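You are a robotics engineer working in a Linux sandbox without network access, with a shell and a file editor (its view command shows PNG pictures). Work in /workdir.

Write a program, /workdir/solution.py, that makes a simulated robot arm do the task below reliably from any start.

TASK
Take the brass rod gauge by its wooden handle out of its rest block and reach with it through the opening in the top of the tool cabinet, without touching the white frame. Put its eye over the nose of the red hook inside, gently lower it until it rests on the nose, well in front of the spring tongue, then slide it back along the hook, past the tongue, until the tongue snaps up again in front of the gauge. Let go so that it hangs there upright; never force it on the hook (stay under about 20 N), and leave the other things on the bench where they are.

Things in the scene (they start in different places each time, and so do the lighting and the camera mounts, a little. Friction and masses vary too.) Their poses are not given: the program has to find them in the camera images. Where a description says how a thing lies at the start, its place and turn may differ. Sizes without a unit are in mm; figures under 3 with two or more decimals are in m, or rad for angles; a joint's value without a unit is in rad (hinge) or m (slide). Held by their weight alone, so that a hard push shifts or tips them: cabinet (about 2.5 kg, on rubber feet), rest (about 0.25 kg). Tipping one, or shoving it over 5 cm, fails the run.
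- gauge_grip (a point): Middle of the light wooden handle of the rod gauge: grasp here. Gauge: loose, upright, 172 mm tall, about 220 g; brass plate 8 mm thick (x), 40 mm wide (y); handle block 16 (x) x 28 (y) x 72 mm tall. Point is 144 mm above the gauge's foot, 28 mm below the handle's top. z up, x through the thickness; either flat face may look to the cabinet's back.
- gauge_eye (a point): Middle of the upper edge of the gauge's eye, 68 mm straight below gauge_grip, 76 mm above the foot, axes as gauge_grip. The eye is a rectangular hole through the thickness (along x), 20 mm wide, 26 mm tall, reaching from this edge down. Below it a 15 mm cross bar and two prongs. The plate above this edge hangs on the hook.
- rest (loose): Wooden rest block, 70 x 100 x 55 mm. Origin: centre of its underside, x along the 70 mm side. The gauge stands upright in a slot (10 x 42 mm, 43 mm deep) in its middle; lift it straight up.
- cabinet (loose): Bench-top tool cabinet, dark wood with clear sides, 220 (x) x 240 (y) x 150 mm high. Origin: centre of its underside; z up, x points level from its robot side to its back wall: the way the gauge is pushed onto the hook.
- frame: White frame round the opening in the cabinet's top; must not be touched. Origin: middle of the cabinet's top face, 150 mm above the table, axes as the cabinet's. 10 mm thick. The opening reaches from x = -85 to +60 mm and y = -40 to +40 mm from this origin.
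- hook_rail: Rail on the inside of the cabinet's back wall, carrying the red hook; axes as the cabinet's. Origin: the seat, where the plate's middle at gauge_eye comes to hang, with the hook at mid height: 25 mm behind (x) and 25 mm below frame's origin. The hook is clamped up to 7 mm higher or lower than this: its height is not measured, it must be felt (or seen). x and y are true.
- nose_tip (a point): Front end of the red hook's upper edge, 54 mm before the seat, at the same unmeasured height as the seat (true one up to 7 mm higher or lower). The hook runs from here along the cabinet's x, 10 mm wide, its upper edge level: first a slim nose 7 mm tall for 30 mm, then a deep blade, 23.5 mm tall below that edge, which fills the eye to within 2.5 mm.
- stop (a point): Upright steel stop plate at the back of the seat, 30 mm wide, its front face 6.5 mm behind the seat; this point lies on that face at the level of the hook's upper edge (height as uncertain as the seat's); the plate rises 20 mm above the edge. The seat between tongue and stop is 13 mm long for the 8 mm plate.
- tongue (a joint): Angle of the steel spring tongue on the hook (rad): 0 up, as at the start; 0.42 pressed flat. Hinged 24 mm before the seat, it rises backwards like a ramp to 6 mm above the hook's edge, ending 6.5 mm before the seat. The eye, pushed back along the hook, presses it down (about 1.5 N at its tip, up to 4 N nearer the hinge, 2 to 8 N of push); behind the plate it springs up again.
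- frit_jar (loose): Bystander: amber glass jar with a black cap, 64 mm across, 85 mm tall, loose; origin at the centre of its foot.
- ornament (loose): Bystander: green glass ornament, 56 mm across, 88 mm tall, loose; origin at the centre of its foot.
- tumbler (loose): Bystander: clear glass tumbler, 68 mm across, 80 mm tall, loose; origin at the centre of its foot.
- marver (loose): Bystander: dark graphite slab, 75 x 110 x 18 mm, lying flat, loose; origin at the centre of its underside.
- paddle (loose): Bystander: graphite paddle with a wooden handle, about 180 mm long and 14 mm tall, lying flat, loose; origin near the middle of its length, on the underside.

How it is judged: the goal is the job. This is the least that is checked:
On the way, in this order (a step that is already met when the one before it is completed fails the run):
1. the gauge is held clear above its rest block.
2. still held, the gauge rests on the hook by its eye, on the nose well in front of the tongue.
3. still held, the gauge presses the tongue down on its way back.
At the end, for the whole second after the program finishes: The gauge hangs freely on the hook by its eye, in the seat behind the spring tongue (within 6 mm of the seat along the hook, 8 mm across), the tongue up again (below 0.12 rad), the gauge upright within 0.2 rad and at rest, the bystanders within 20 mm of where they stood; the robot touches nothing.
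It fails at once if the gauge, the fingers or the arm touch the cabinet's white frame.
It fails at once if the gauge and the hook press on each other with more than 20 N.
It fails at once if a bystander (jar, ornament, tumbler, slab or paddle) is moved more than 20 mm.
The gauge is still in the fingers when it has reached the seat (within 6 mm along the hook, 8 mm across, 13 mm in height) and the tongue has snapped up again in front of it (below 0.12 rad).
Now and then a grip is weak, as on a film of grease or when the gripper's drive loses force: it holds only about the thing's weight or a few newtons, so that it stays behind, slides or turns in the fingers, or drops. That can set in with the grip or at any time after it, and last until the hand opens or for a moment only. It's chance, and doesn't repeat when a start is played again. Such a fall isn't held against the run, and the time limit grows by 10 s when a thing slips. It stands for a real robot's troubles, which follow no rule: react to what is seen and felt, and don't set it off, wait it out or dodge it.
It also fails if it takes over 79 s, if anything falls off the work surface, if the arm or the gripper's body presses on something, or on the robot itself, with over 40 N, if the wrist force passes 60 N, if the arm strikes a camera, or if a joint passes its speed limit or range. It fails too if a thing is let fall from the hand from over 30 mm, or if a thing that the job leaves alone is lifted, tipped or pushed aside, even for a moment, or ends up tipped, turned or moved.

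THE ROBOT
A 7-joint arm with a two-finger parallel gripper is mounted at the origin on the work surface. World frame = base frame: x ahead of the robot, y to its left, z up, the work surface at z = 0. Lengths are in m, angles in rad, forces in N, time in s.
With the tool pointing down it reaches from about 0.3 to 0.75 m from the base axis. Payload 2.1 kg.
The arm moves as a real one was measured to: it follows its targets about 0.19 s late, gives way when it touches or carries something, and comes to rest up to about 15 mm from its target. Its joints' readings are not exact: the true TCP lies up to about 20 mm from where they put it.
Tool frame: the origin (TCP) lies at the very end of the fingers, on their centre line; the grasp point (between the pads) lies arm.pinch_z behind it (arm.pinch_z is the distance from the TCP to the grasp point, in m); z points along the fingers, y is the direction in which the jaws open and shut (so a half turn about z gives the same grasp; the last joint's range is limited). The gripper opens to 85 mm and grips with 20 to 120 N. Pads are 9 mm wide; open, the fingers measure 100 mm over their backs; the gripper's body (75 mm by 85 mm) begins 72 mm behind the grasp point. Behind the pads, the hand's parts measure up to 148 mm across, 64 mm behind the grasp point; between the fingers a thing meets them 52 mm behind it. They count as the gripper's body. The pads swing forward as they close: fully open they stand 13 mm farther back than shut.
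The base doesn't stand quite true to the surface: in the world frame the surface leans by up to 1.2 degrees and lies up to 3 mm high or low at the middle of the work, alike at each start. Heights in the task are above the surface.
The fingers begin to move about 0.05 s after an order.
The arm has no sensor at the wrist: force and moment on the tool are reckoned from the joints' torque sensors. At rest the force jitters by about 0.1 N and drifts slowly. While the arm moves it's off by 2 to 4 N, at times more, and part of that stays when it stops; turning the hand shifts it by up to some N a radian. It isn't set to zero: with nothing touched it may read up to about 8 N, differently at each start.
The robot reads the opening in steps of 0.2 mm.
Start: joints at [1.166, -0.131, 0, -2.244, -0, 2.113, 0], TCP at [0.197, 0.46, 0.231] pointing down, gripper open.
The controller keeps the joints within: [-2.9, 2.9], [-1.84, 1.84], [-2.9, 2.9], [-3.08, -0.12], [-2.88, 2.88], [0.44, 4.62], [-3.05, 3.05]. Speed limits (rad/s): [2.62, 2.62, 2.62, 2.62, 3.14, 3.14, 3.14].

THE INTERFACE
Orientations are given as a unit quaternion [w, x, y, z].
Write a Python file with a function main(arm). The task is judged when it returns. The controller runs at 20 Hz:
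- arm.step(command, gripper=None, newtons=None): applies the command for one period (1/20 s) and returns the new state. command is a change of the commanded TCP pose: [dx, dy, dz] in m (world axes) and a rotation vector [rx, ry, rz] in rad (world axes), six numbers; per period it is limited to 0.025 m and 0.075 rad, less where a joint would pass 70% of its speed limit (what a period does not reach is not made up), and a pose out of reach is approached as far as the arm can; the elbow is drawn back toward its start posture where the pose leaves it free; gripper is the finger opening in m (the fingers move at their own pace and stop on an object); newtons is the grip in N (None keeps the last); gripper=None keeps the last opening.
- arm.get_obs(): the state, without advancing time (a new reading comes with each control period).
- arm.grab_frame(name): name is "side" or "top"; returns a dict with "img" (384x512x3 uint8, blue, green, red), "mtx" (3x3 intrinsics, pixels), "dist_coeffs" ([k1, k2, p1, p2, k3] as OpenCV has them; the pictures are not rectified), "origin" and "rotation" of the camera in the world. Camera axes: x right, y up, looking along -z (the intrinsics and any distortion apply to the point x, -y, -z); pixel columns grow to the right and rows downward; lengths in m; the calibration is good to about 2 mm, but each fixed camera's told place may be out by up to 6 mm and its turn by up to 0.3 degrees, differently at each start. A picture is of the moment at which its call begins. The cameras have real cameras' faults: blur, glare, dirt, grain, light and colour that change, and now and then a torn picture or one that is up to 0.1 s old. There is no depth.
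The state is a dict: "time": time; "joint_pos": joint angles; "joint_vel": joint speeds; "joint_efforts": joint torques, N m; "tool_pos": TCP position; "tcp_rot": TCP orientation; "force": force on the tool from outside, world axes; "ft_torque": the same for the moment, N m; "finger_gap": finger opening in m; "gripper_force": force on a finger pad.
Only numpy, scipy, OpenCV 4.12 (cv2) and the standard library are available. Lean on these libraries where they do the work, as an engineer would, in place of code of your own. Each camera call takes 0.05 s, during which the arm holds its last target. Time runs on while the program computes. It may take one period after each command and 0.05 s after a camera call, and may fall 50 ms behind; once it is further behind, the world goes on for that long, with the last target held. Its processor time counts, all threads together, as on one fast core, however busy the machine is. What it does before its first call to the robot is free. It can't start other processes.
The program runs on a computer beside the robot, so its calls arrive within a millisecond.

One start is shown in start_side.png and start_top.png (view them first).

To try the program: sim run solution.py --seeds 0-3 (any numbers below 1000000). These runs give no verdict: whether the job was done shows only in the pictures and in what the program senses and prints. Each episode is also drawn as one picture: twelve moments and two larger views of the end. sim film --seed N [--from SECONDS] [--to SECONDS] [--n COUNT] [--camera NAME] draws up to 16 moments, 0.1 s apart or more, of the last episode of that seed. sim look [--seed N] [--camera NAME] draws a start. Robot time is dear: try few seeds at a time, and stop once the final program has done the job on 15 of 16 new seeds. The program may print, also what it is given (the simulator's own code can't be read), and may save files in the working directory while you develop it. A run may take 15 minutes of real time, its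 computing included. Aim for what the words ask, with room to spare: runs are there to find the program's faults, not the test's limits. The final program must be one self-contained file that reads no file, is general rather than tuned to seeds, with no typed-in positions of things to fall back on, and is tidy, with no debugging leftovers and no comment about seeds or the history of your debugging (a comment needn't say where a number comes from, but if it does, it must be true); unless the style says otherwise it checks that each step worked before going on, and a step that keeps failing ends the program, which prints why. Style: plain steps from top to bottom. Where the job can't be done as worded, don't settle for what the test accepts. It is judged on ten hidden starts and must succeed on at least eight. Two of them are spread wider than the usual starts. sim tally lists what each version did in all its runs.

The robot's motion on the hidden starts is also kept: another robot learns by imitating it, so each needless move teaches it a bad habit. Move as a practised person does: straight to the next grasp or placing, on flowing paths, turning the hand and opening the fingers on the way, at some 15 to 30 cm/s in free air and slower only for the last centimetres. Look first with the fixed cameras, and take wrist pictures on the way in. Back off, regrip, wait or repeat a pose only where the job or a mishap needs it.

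View /workdir/start_side.png

View /workdir/start_top.png

```bash
cd /workdir; ls -la; sim --help; sim run --help; sim look --help; sim film --help; nproc; python3 -V
```

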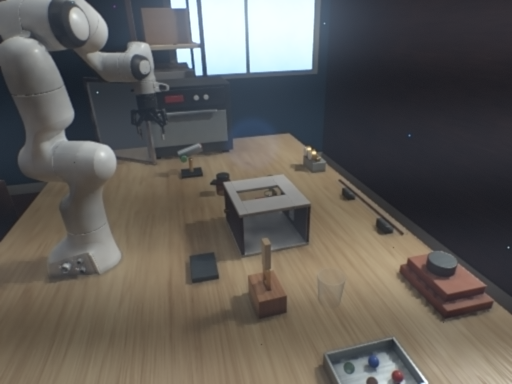

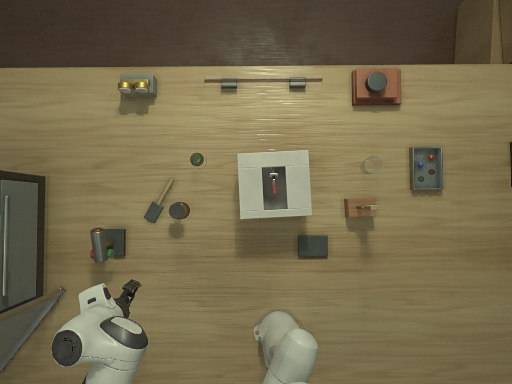

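```text
total 448
drwxr-xr-x  3 agent agent   4096 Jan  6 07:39 .
drwxr-xr-x 23 root  root    4096 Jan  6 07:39 ..
drwxr-xr-x  2 agent agent   4096 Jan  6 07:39 pics
-rw-r--r--  1 agent agent 203956 Jan  1  1970 start_side.png
-rw-r--r--  1 agent agent 241021 Jan  1  1970 start_top.png
usage: sim [-h] {run,look,film,tally} ...

positional arguments:
  {run,look,film,tally}

options:
  -h, --help            show this help message and exit
usage: sim run [-h] [--seeds SEEDS] [--film] program

positional arguments:
  program

options:
  -h, --help     show this help message and exit
  --seeds SEEDS
  --film
usage: sim look [-h] [--seed SEED] [--camera CAMERA]

options:
  -h, --help       show this help message and exit
  --seed SEED
  --camera CAMERA
usage: sim film [-h] [--seed SEED] [--from START] [--to STOP] [--n N]
                [--camera CAMERA]

options:
  -h, --help       show this help message and exit
  --seed SEED
  --from START
  --to STOP
  --n N
  --camera CAMERA
4
Python 3.13.15
```

```bash
cd /workdir; for s in 0 1 2 3 4 5 6 7; do sim look --seed $s; done; ls pics; python3 -c "import cv2,scipy,matplotlib"; sim tally
```

```text
picture: /workdir/pics/look_1.png
picture: /workdir/pics/look_2.png
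picture: /workdir/pics/look_3.png
picture: /workdir/pics/look_4.png
picture: /workdir/pics/look_5.png
picture: /workdir/pics/look_6.png
picture: /workdir/pics/look_7.png
picture: /workdir/pics/look_8.png
look_1.png
look_2.png
look_3.png
look_4.png
look_5.png
look_6.png
look_7.png
look_8.png
no runs yet
Traceback (most recent call last):
  File "<string>", line 1, in <module>
    import cv2,scipy,matplotlib
ModuleNotFoundError: No module named 'matplotlib'
```

View /workdir/pics/look_1.png

```bash
cd /workdir; python3 -c "
import cv2
for i in range(1,9): print(cv2.imread(f'pics/look_{i}.png').shape)"
```

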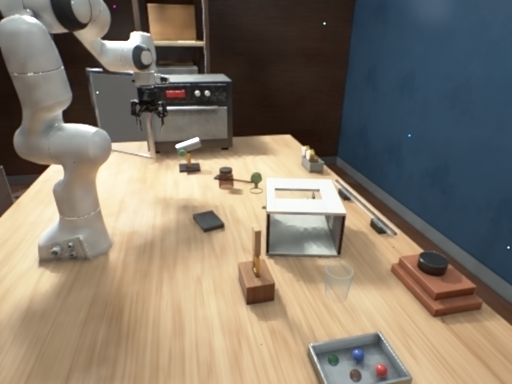

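```text
(384, 512, 3)
(384, 512, 3)
(384, 512, 3)
(384, 512, 3)
(384, 512, 3)
(384, 512, 3)
(384, 512, 3)
(384, 512, 3)
```

```bash
cd /workdir; mkdir -p data; cat > capture.py <<'E'
import pickle, time, numpy as np
def main(arm):
    o=arm.get_obs()
    fr={n:[] for n in('side','top')}
    for i in range(4):
        for n in fr: fr[n].append(arm.grab_frame(n))
    pickle.dump((o,fr),open('data/cap_%d.pkl'%time.time_ns(),'wb'))
    np.set_printoptions(precision=4,suppress=True)
    print(arm.pinch_z,[a for a in dir(arm) if a[0]!='_'],o)
    for n in fr: print(n,{k:v for k,v in fr[n][0].items() if k!='img'})
E
time sim run capture.py --seeds 0-1; ls data pics
```

```text
seed 0: ran (1.7 s)
  peaks (forces smoothed over 0.04 s; joint_speed as a share of its limit): {'wrist_N': 0.03, 'joint_speed': 0.0}
  printed:
    0.0187 ['MotionError', 'get_obs', 'grab_frame', 'pinch_z', 'step'] {'time': 0.0, 'joint_pos': array([ 1.166 , -0.1302,  0.    , -2.2454, -0.    ,  2.1126,  0.    ]), 'joint_vel': array([-0.0022, -0.0005, -0.0018,  0.0001,  0.0008,  0.0036,  0.0001]), 'joint_efforts': array([  0.3385, -27.5528,   0.1872,  23.882 ,   0.927 ,   2.1088,
            -0.0219]), 'tool_pos': array([0.1966, 0.4589, 0.2301]), 'tcp_rot': array([ 0.0007,  0.8348,  0.5505, -0.0011]), 'force': array([ 1.8289,  1.7528, -2.8235]), 'ft_torque': array([ 0.2208, -0.4312, -0.1259]), 'gripper_force': 0.0, 'finger_gap': 0.085478}
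    side {'mtx': array([[340.704,   0.   , 255.5  ],
           [  0.   , 340.704, 191.5  ],
           [  0.   ,   0.   ,   1.   ]]), 'dist_coeffs': array([-0.05,  0.06,  0.  ,  0.  ,  0.  ]), 'origin': array([ 0.3149, -0.9549,  0.6028]), 'rotation': array([ 0.8397,  0.5322, -0.0566, -0.0917])}
    top {'mtx': array([[330.4693,   0.    , 255.5   ],
           [  0.    , 330.4693, 191.5   ],
           [  0.    ,   0.    ,   1.    ]]), 'dist_coeffs': array([-0.,  0.,  0.,  0.,  0.]), 'origin': array([0.4642, 0.0688, 1.2541]), 'rotation': array([-0.7044, -0.0162,  0.026 ,  0.7092])}
seed 1: ran (1.7 s)
  peaks (forces smoothed over 0.04 s; joint_speed as a share of its limit): {'wrist_N': 0.03, 'joint_speed': 0.0}
  printed:
    0.0187 ['MotionError', 'get_obs', 'grab_frame', 'pinch_z', 'step'] {'time': 0.0, 'joint_pos': array([ 1.166 , -0.1302,  0.    , -2.2454,  0.    ,  2.1126, -0.    ]), 'joint_vel': array([-0.0019,  0.0003,  0.0023,  0.002 ,  0.001 ,  0.002 ,  0.0008]), 'joint_efforts': array([  0.3361, -26.5413,   0.2374,  24.7027,   0.7004,   3.0051,
            -0.0364]), 'tool_pos': array([0.1966, 0.4589, 0.2301]), 'tcp_rot': array([ 0.0007,  0.8348,  0.5505, -0.0011]), 'force': array([-0.2259, -2.9274, -0.762 ]), 'ft_torque': array([-0.1274,  0.037 , -0.1341]), 'gripper_force': 0.0, 'finger_gap': 0.085478}
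    side {'mtx': array([[340.704,   0.   , 255.5  ],
           [  0.   , 340.704, 191.5  ],
           [  0.   ,   0.   ,   1.   ]]), 'dist_coeffs': array([-0.05,  0.06,  0.  ,  0.  ,  0.  ]), 'origin': array([ 0.3146, -0.9404,  0.617 ]), 'rotation': array([ 0.8418,  0.5271, -0.0457, -0.1072])}
    top {'mtx': array([[330.4693,   0.    , 255.5   ],
           [  0.    , 330.4693, 191.5   ],
           [  0.    ,   0.    ,   1.    ]]), 'dist_coeffs': array([-0.,  0.,  0.,  0.,  0.]), 'origin': array([0.447 , 0.0796, 1.2753]), 'rotation': array([-0.6997, -0.0211,  0.0281,  0.7136])}
2 run
data:
cap_1799221225003169885.pkl
cap_1799221225277506041.pkl

pics:
look_1.png
look_2.png
look_3.png
look_4.png
look_5.png
look_6.png
look_7.png
look_8.png

real	0m5.626s
user	0m0.026s
sys	0m0.008s
```

```bash
cd /workdir; sim run capture.py --seeds 2-15 | grep -E "seed|side|top|origin" | cut -c1-250 | head -30; i=0; for f in $(ls data/cap_* | sort); do mv $f data/s$i.pkl; i=$((i+1)); done
cat > u.py <<'E'
import pickle, numpy as np, cv2
def load(i): return pickle.load(open(f'data/s{i}.pkl','rb'))
def grid(ims,n):
    while len(ims)%n: ims.append(np.zeros_like(ims[0]))
    return np.vstack([np.hstack(ims[i:i+n]) for i in range(0,len(ims),n)])
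E
python3 -c "
from u import *
for n in ('top','side'):
    cv2.imwrite(f'all_{n}.png',grid([load(i)[1][n][0]['img'] for i in range(16)],4))
"
```

View /workdir/all_top.png

View /workdir/all_side.png

```text
seed 2: ran (1.7 s)
    side {'mtx': array([[340.704,   0.   , 255.5  ],
           [  0.   ,   0.   ,   1.   ]]), 'dist_coeffs': array([-0.05,  0.06,  0.  ,  0.  ,  0.  ]), 'origin': array([ 0.3112, -0.9362,  0.6388]), 'rotation': array([ 0.8486,  0.5164, -0.0603, -0.0978])}
    top {'mtx': array([[330.4693,   0.    , 255.5   ],
           [  0.    ,   0.    ,   1.    ]]), 'dist_coeffs': array([-0.,  0.,  0.,  0.,  0.]), 'origin': array([0.4585, 0.0966, 1.2802]), 'rotation': array([ 0.7123,  0.0099, -0.0358, -0.7009])}
seed 3: ran (1.7 s)
    side {'mtx': array([[340.704,   0.   , 255.5  ],
           [  0.   ,   0.   ,   1.   ]]), 'dist_coeffs': array([-0.05,  0.06,  0.  ,  0.  ,  0.  ]), 'origin': array([ 0.2944, -0.931 ,  0.6035]), 'rotation': array([ 0.84  ,  0.5306, -0.0603, -0.0958])}
    top {'mtx': array([[330.4693,   0.    , 255.5   ],
           [  0.    ,   0.    ,   1.    ]]), 'dist_coeffs': array([-0.,  0.,  0.,  0.,  0.]), 'origin': array([0.4716, 0.0798, 1.2811]), 'rotation': array([ 0.7152,  0.0116, -0.0129, -0.6987])}
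seed 4: ran (1.7 s)
    side {'mtx': array([[340.704,   0.   , 255.5  ],
           [  0.   ,   0.   ,   1.   ]]), 'dist_coeffs': array([-0.05,  0.06,  0.  ,  0.  ,  0.  ]), 'origin': array([ 0.3305, -0.9674,  0.6317]), 'rotation': array([ 0.8452,  0.5271, -0.042 , -0.0777])}
    top {'mtx': array([[330.4693,   0.    , 255.5   ],
           [  0.    ,   0.    ,   1.    ]]), 'dist_coeffs': array([-0.,  0.,  0.,  0.,  0.]), 'origin': array([0.4481, 0.0665, 1.2788]), 'rotation': array([ 0.7108,  0.0273, -0.0244, -0.7025])}
seed 5: ran (1.7 s)
    side {'mtx': array([[340.704,   0.   , 255.5  ],
           [  0.   ,   0.   ,   1.   ]]), 'dist_coeffs': array([-0.05,  0.06,  0.  ,  0.  ,  0.  ]), 'origin': array([ 0.2977, -0.9437,  0.6228]), 'rotation': array([ 0.8369,  0.5343, -0.0488, -0.1086])}
    top {'mtx': array([[330.4693,   0.    , 255.5   ],
           [  0.    ,   0.    ,   1.    ]]), 'dist_coeffs': array([-0.,  0.,  0.,  0.,  0.]), 'origin': array([0.4568, 0.0913, 1.2661]), 'rotation': array([-0.7014, -0.0089,  0.0299,  0.7121])}
seed 6: ran (1.7 s)
    side {'mtx': array([[340.704,   0.   , 255.5  ],
           [  0.   ,   0.   ,   1.   ]]), 'dist_coeffs': array([-0.05,  0.06,  0.  ,  0.  ,  0.  ]), 'origin': array([ 0.3152, -0.9542,  0.616 ]), 'rotation': array([ 0.8396,  0.5346, -0.0588, -0.076 ])}
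    top {'mtx': array([[330.4693,   0.    , 255.5   ],
           [  0.    ,   0.    ,   1.    ]]), 'dist_coeffs': array([-0.,  0.,  0.,  0.,  0.]), 'origin': array([0.484 , 0.0654, 1.2684]), 'rotation': array([ 0.7116,  0.0105, -0.0201, -0.7023])}
seed 7: ran (1.7 s)
    side {'mtx': array([[340.704,   0.   , 255.5  ],
           [  0.   ,   0.   ,   1.   ]]), 'dist_coeffs': array([-0.05,  0.06,  0.  ,  0.  ,  0.  ]), 'origin': array([ 0.2967, -0.9589,  0.6235]), 'rotation': array([ 0.843 ,  0.5259, -0.0428, -0.1045])}
    top {'mtx': array([[330.4693,   0.    , 255.5   ],
           [  0.    ,   0.    ,   1.    ]]), 'dist_coeffs': array([-0.,  0.,  0.,  0.,  0.]), 'origin': array([0.4436, 0.07  , 1.2594]), 'rotation': array([ 0.717 ,  0.027 , -0.024 , -0.6961])}
```

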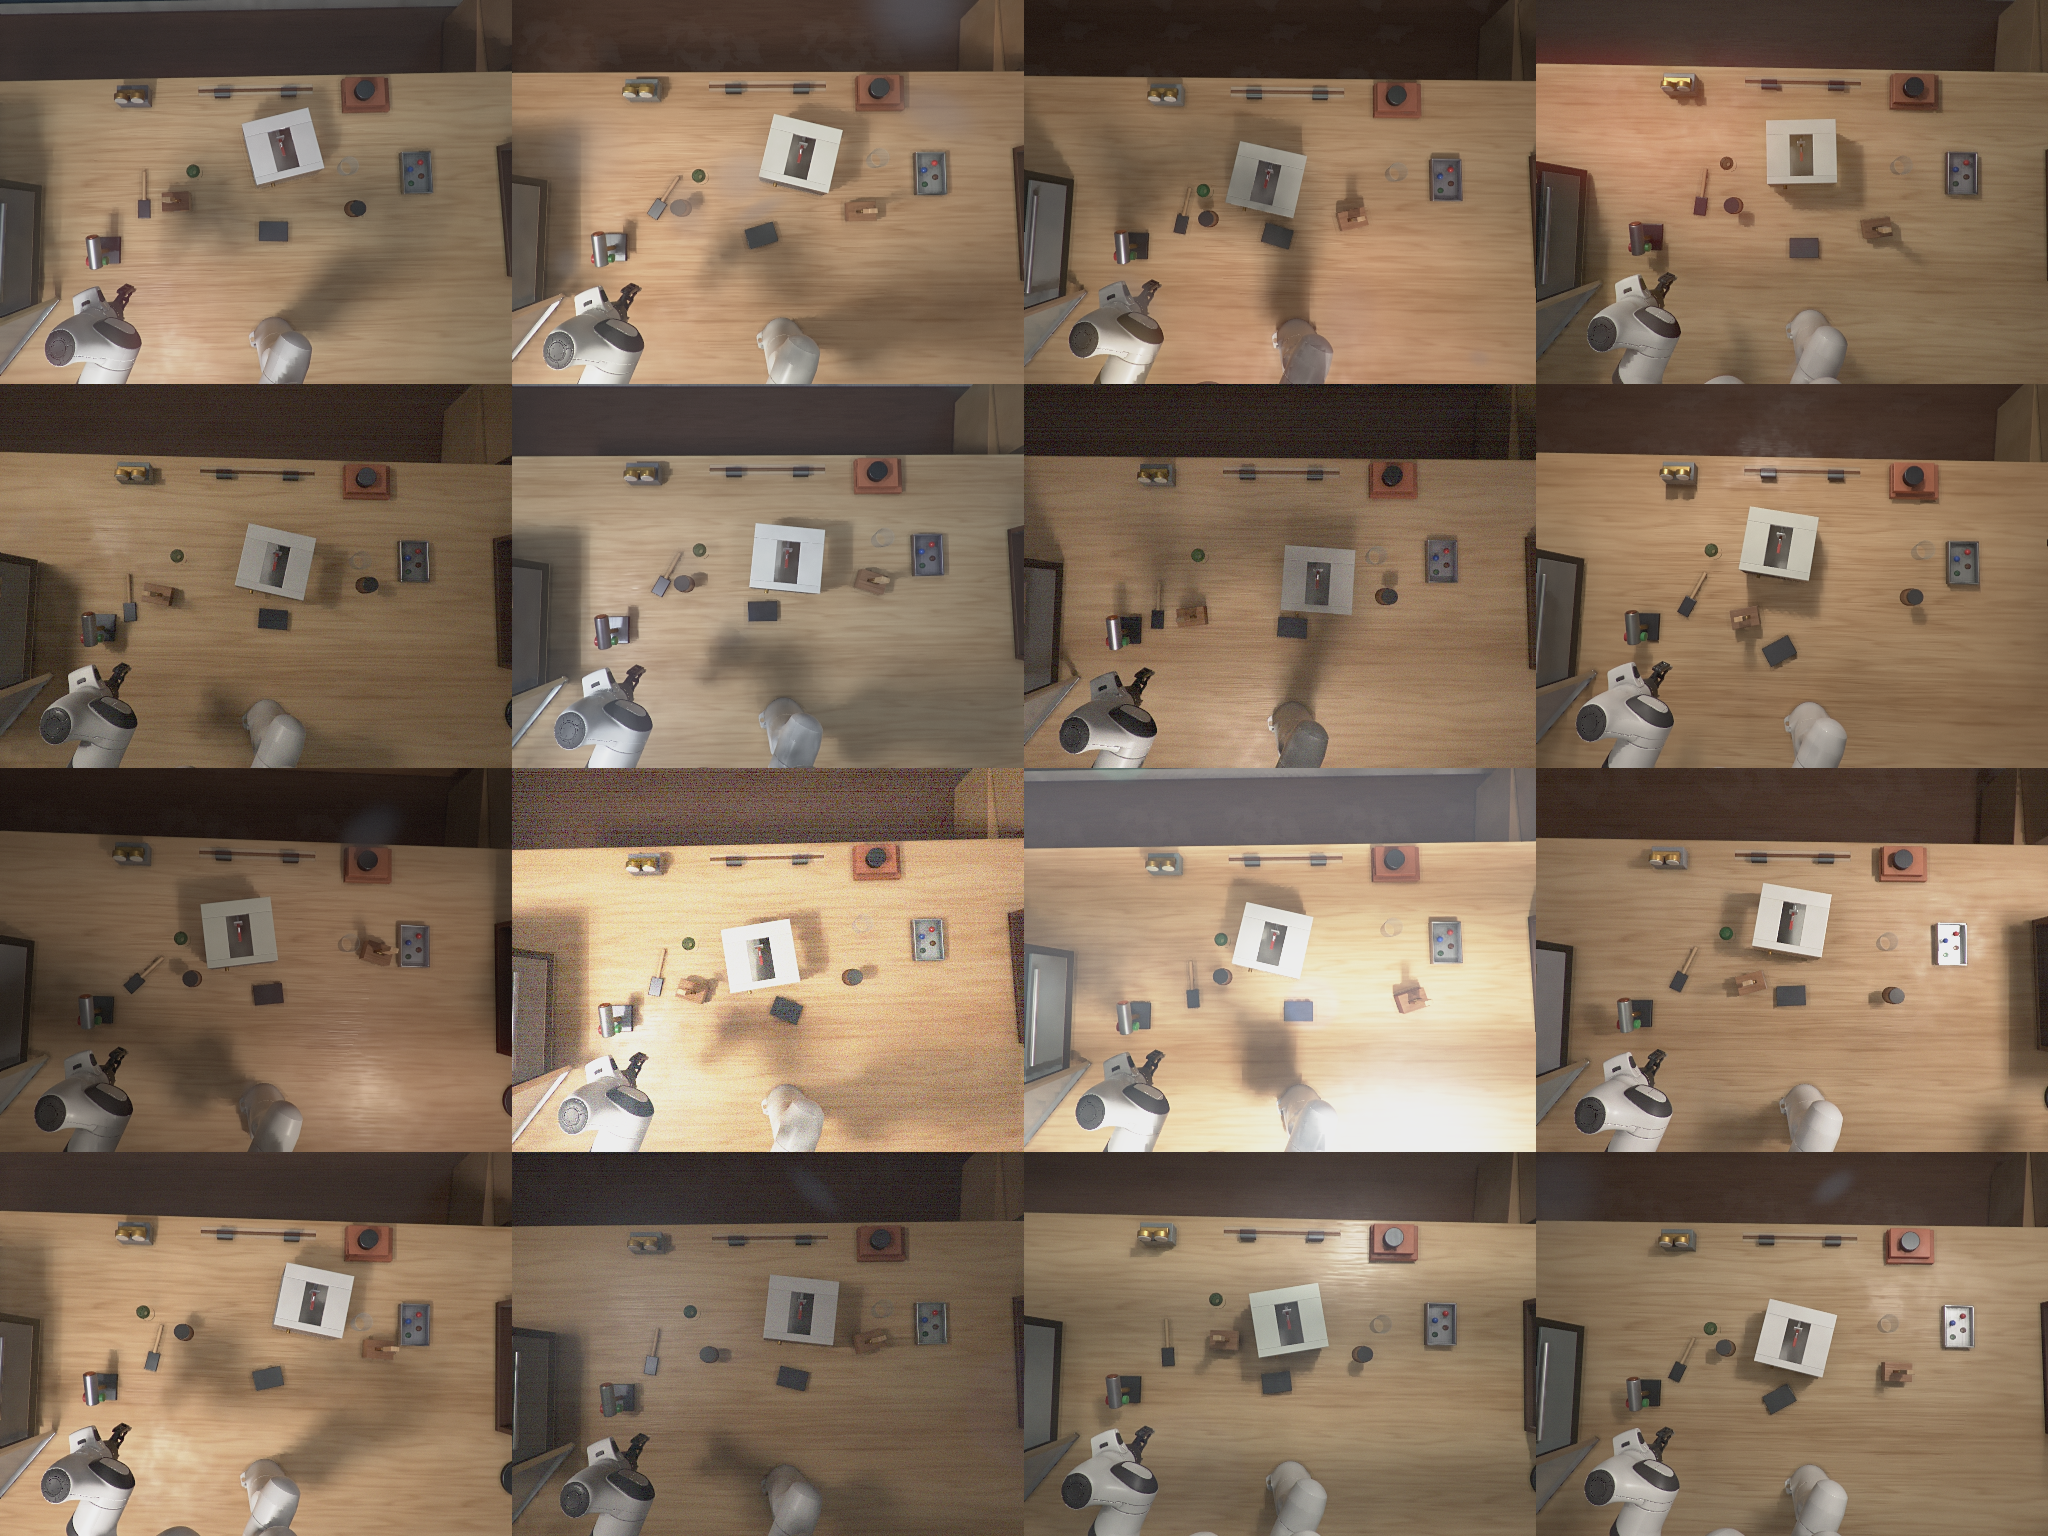

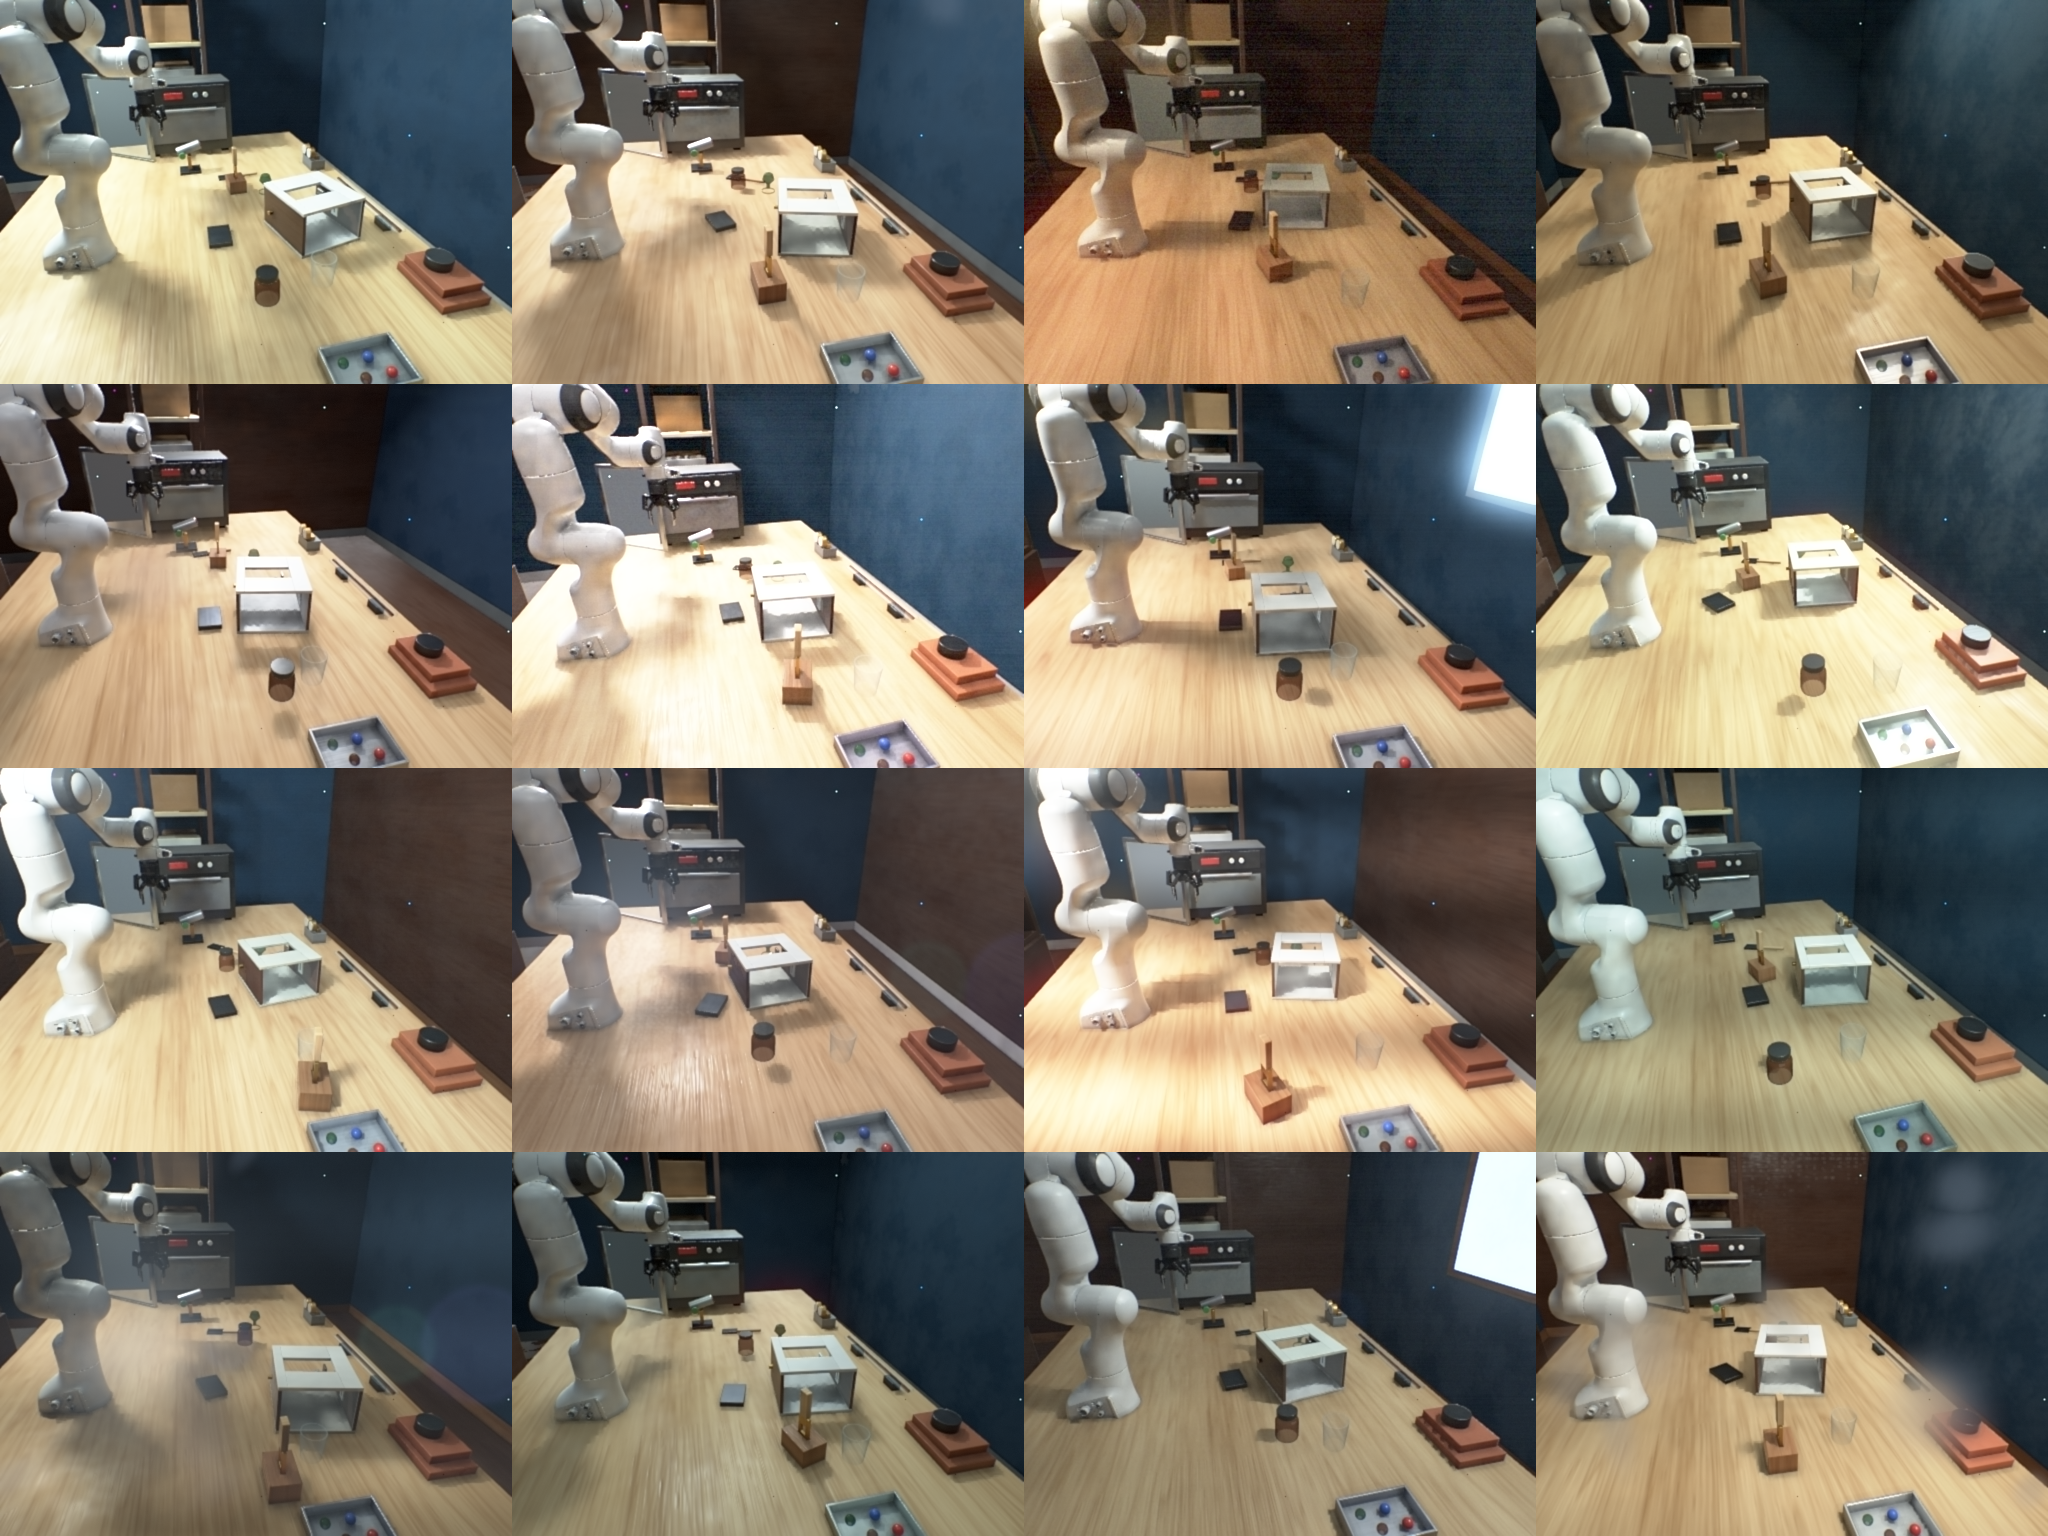

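```bash
cd /workdir; cat >> u.py <<'E'
def avg(fr): return np.mean([f['img'] for f in fr],0).astype(np.uint8)
def crop(im,c,r,s,interp=cv2.INTER_CUBIC):
    p=cv2.getRectSubPix(im,(2*r,2*r),(int(c[0])+.5,int(c[1])+.5)); return cv2.resize(p,None,fx=s,fy=s,interpolation=interp)
E
python3 -c "
from u import *
L=[]
for i,ct,rt,cs,rs in [(1,(289,153),(350,210),(303,215),(256,265)),(3,(265,152),(342,230),(296,205),(231,260)),(7,(243,160),(208,234),(288,190),(211,182))]:
    fr=load(i)[1]; t=avg(fr['top']); s=avg(fr['side'])
    L+=[crop(t,ct,48,5),crop(t,rt,24,10),crop(s,cs,60,4),crop(s,rs,48,5)]
cv2.imwrite('z.png',grid(L,4))
for i in range(16):
    fr=load(i)[1]
    print(i,[[ (round(float(f['img'].mean()),1)) for f in fr[n]]+[round(float(np.std(fr[n][0]['img'].astype(float)-fr[n][1]['img'])),1)] for n in fr], np.ptp([f['origin'] for f in fr['top']],axis=0))
"
```

View /workdir/z.png

```text
0 [[128.4, 128.7, 128.6, 128.3, 2.7], [107.9, 120.0, 112.2, 113.7, 4.8]] [0. 0. 0.]
1 [[120.0, 120.0, 120.0, 120.0, 0.7], [117.1, 112.5, 117.0, 112.5, 2.2]] [0. 0. 0.]
2 [[95.9, 95.2, 95.0, 94.9, 5.3], [100.5, 97.7, 98.7, 98.9, 3.9]] [0. 0. 0.]
3 [[98.0, 98.0, 98.1, 98.1, 1.2], [102.1, 105.6, 104.6, 105.6, 2.6]] [0. 0. 0.]
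4 [[115.6, 115.6, 115.6, 115.6, 0.8], [85.0, 85.2, 86.1, 85.9, 6.1]] [0. 0. 0.]
5 [[158.7, 158.7, 158.6, 158.6, 2.3], [114.3, 114.2, 111.7, 102.5, 1.2]] [0. 0. 0.]
6 [[129.8, 129.8, 129.4, 130.0, 6.5], [95.6, 95.1, 94.4, 102.2, 8.0]] [0. 0. 0.]
7 [[144.5, 144.6, 144.5, 144.2, 2.4], [104.1, 111.0, 104.1, 103.9, 2.9]] [0. 0. 0.]
8 [[133.8, 133.8, 133.8, 133.8, 0.9], [78.3, 82.1, 84.6, 80.0, 4.9]] [0. 0. 0.]
9 [[115.7, 115.8, 115.9, 116.0, 1.2], [156.9, 141.4, 145.8, 141.0, 15.3]] [0. 0. 0.]
10 [[138.9, 140.2, 139.5, 137.4, 18.8], [166.8, 163.8, 154.5, 163.9, 15.8]] [0. 0. 0.]
11 [[108.8, 109.2, 110.3, 110.7, 9.4], [116.6, 116.6, 115.3, 116.6, 2.9]] [0. 0. 0.]
12 [[93.1, 93.7, 93.9, 93.5, 6.5], [118.2, 117.5, 117.0, 117.5, 2.6]] [0. 0. 0.]
13 [[89.0, 89.0, 89.0, 89.0, 0.8], [84.6, 87.4, 87.4, 87.5, 6.4]] [0. 0. 0.]
14 [[102.9, 102.4, 102.9, 103.5, 1.6], [108.9, 98.3, 101.4, 98.1, 10.1]] [0. 0. 0.]
15 [[113.4, 113.6, 113.6, 113.3, 2.3], [106.5, 106.5, 106.5, 106.5, 2.0]] [0. 0. 0.]
```

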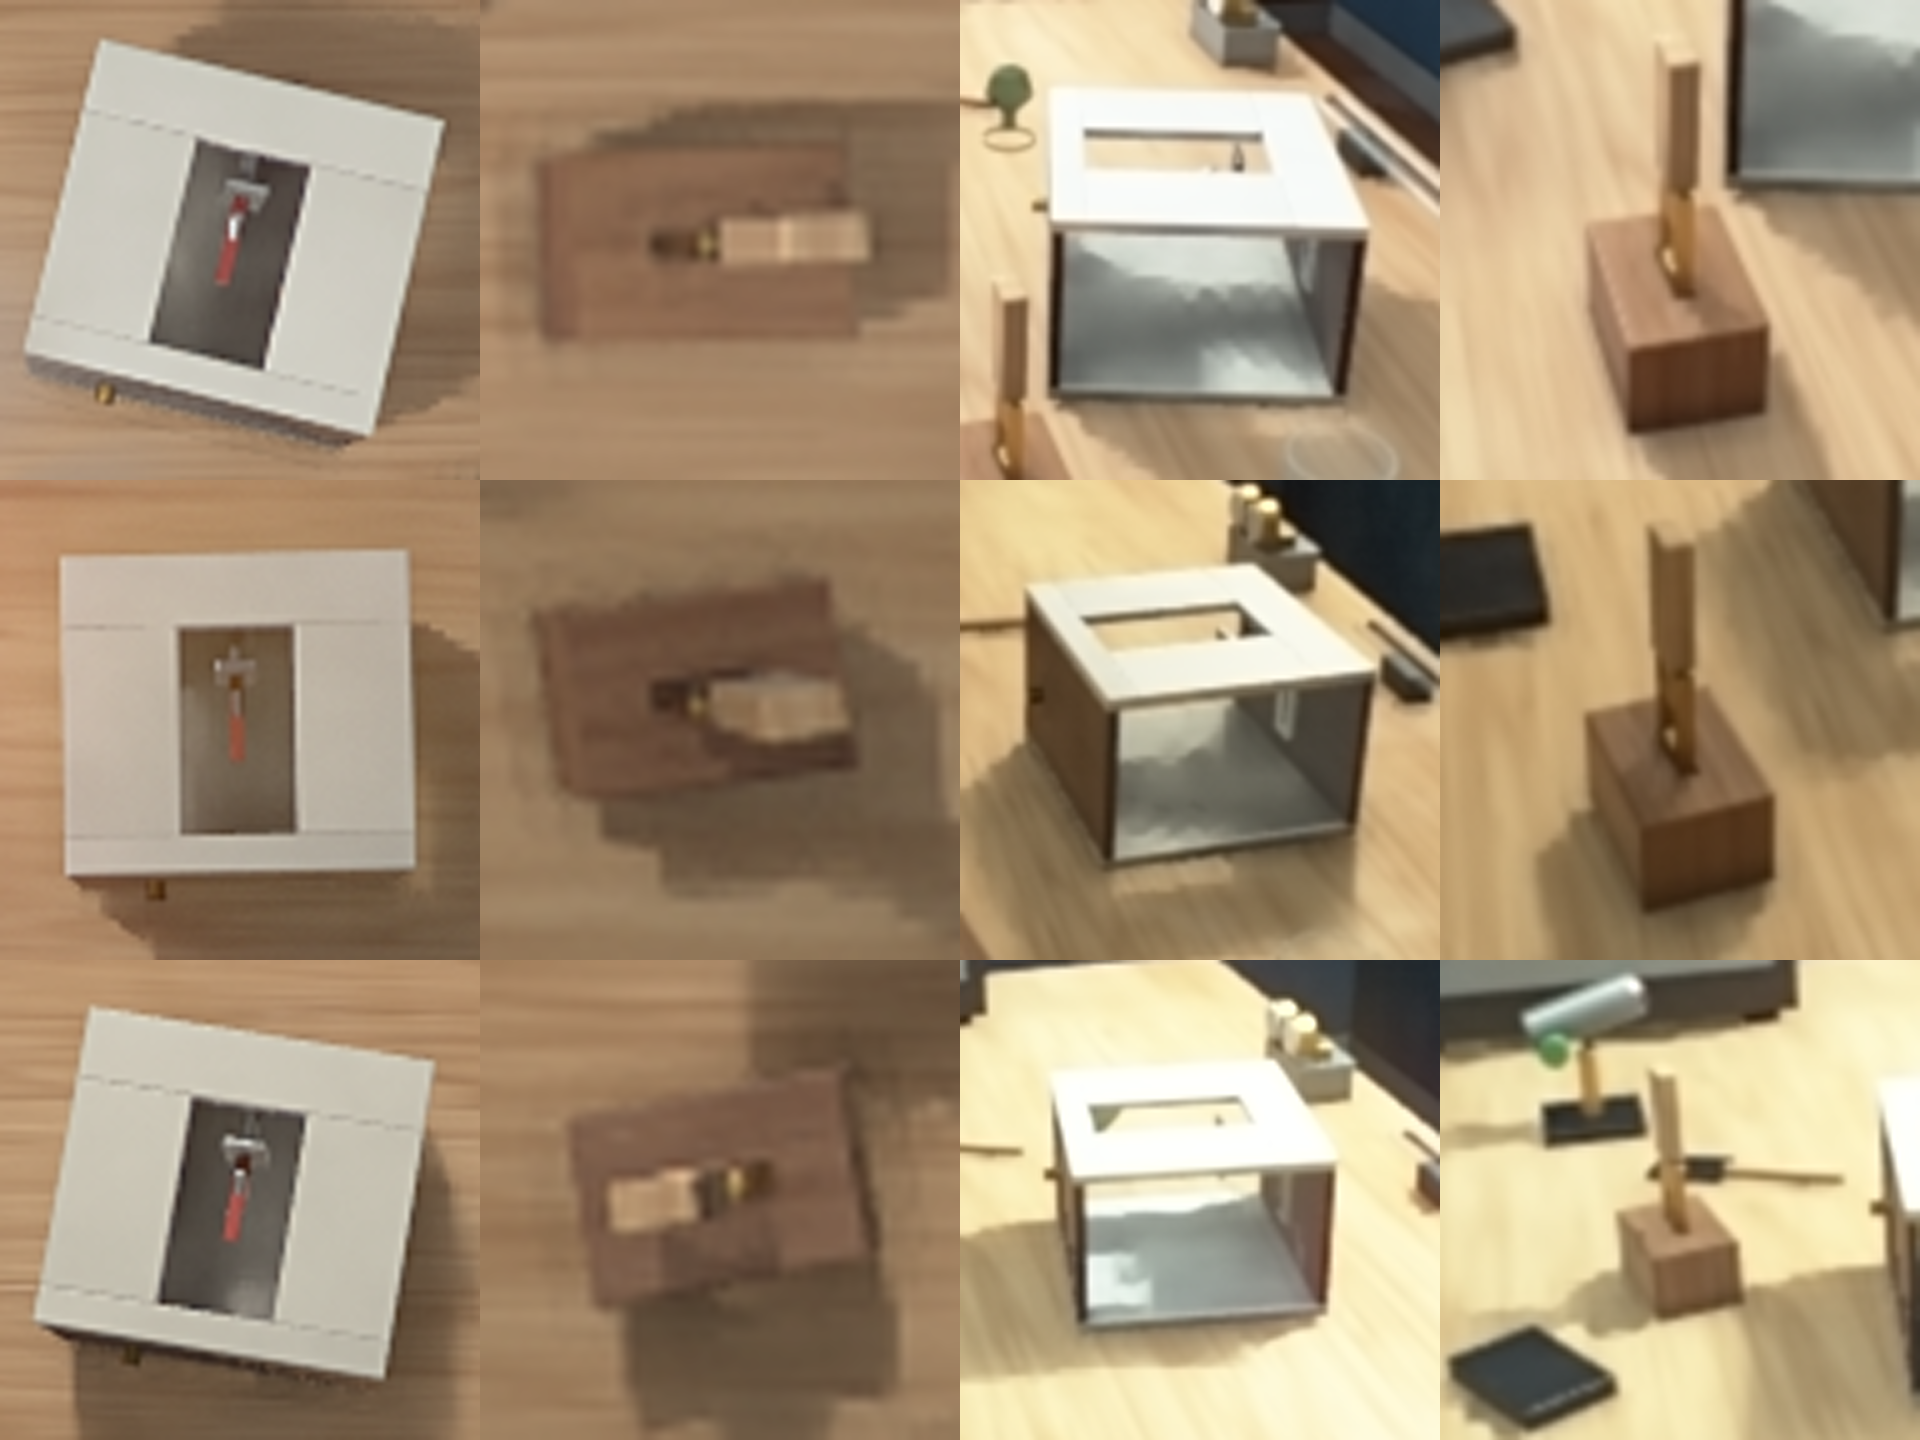

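```bash
cd /workdir; cat > vis.py <<'E'
import itertools
import cv2
import numpy as np
from scipy.optimize import least_squares
from scipy.spatial.transform import Rotation

def box(x, y, z):
    """A box from its three ranges in mm, as its low and high corner in m."""
    return np.sort(np.array([x, y, z], float), axis=1).T / 1000

def pose(position, rotvec=(0, 0, 0)):
    T = np.eye(4)
    T[:3, :3] = cv2.Rodrigues(np.array(rotvec, float))[0]
    T[:3, 3] = position
    return T

def apply(T, points):
    return points @ T[:3, :3].T + T[:3, 3]

def rotation(q):
    return Rotation.from_quat(np.roll(q, -1))

class Camera:
    def __init__(self, frame):
        self.mtx, self.dist = np.array(frame["mtx"]), np.array(frame["dist_coeffs"])
        self.pose = pose(frame["origin"], (rotation(frame["rotation"]) * Rotation.from_rotvec([np.pi,0,0])).as_rotvec())
    def project(self, points, pose=None):
        T = self.pose if pose is None else pose
        p = (points - T[:3, 3]) @ T[:3, :3]
        xy = p[..., :2] / p[..., 2:]
        r2 = (xy ** 2).sum(-1, keepdims=True)
        k1,k2,p1,p2,k3=self.dist
        xy = xy * (1 + r2*(k1 + r2*(k2 + r2*k3)))
        return xy * np.diag(self.mtx)[:2] + self.mtx[:2, 2]

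def sample(img, uv):
    shape = uv.shape[:-1]
    m = uv.reshape(shape[0], -1, 2).astype(np.float32)
    return cv2.remap(img, m, None, cv2.INTER_LINEAR, borderMode=cv2.BORDER_REPLICATE).reshape(*shape, -1)

def hidden(points, eye, boxes):
    """Which points are hidden from the eye by any of the boxes."""
    ray = eye - points
    out = np.zeros(len(points), bool)
    for lo, hi in boxes:
        t = (np.array([lo + 2e-4, hi - 2e-4])[:, None] - points) / (ray + 1e-12)
        out |= np.maximum(t.min(0).max(1), 0) < t.max(0).min(1)
    return out

def box_edges(b, axes=(0,1,2)):
    corners = np.array(list(itertools.product(*b.T)))
    return [(p, q) for p, q in itertools.combinations(corners, 2) if (p != q).sum() == 1 and np.argmax(p!=q) in axes]

def rectangle(x, y, z):
    c = np.array([[x[0], y[0], z], [x[1], y[0], z], [x[1], y[1], z], [x[0], y[1], z]]) / 1000
    return list(zip(c, np.roll(c, -1, 0)))

def pieces(edges, length):
    """Edges cut into pieces of about this length, five points on each: (pieces, 5, 3)."""
    out = []
    for p, q in edges:
        n = max(1, round(np.linalg.norm(q - p) / length))
        s = 0.06+0.88*(np.arange(5 * n) + 0.5) / (5 * n)
        out.append((p + s[:, None] * (q - p)).reshape(n, 5, 3))
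    return np.concatenate(out)

CABINET_BOX = box((-110, 110), (-120, 120), (0, 150))
CABINET_EDGES = pieces(rectangle((-110, 110), (-120, 120), 150) + rectangle((-85, 60), (-40, 40), 150), 0.05)
REST_BOX = box((-35, 35), (-50, 50), (0, 55))
HANDLE = box((-8, 8), (-14, 14), (100, 172))
PLATE = box((-4, 4), (-20, 20), (0, 100))
REST_EDGES = pieces(box_edges(REST_BOX), 0.035)
HANDLE_EDGES = pieces(box_edges(HANDLE), 0.035)

def normals(uv):
    d = uv[..., -1, :] - uv[..., 0, :]
    return d[..., ::-1] * [1, -1] / (np.linalg.norm(d, axis=-1, keepdims=True) + 1e-9)
E
cat > t1.py <<'E'
from u import *
from vis import *
import time
def prep(fr):
    im=np.median([f['img']/f['img'].mean() for f in fr],0).astype(np.float32)
    im=np.log(im+0.1)
    return im
ims=[];
for i in range(16):
    fr=load(i)[1]
    im=prep(fr['top'])
    b=im[...,0]-im[...,2]
    g=im[...,1]-im[...,2]
    ims.append(np.clip((g-np.median(g))*400+128,0,255).astype(np.uint8)[60:300,100:450])
cv2.imwrite('z.png',grid(ims,4))
E
python3 t1.py
```

View /workdir/z.png

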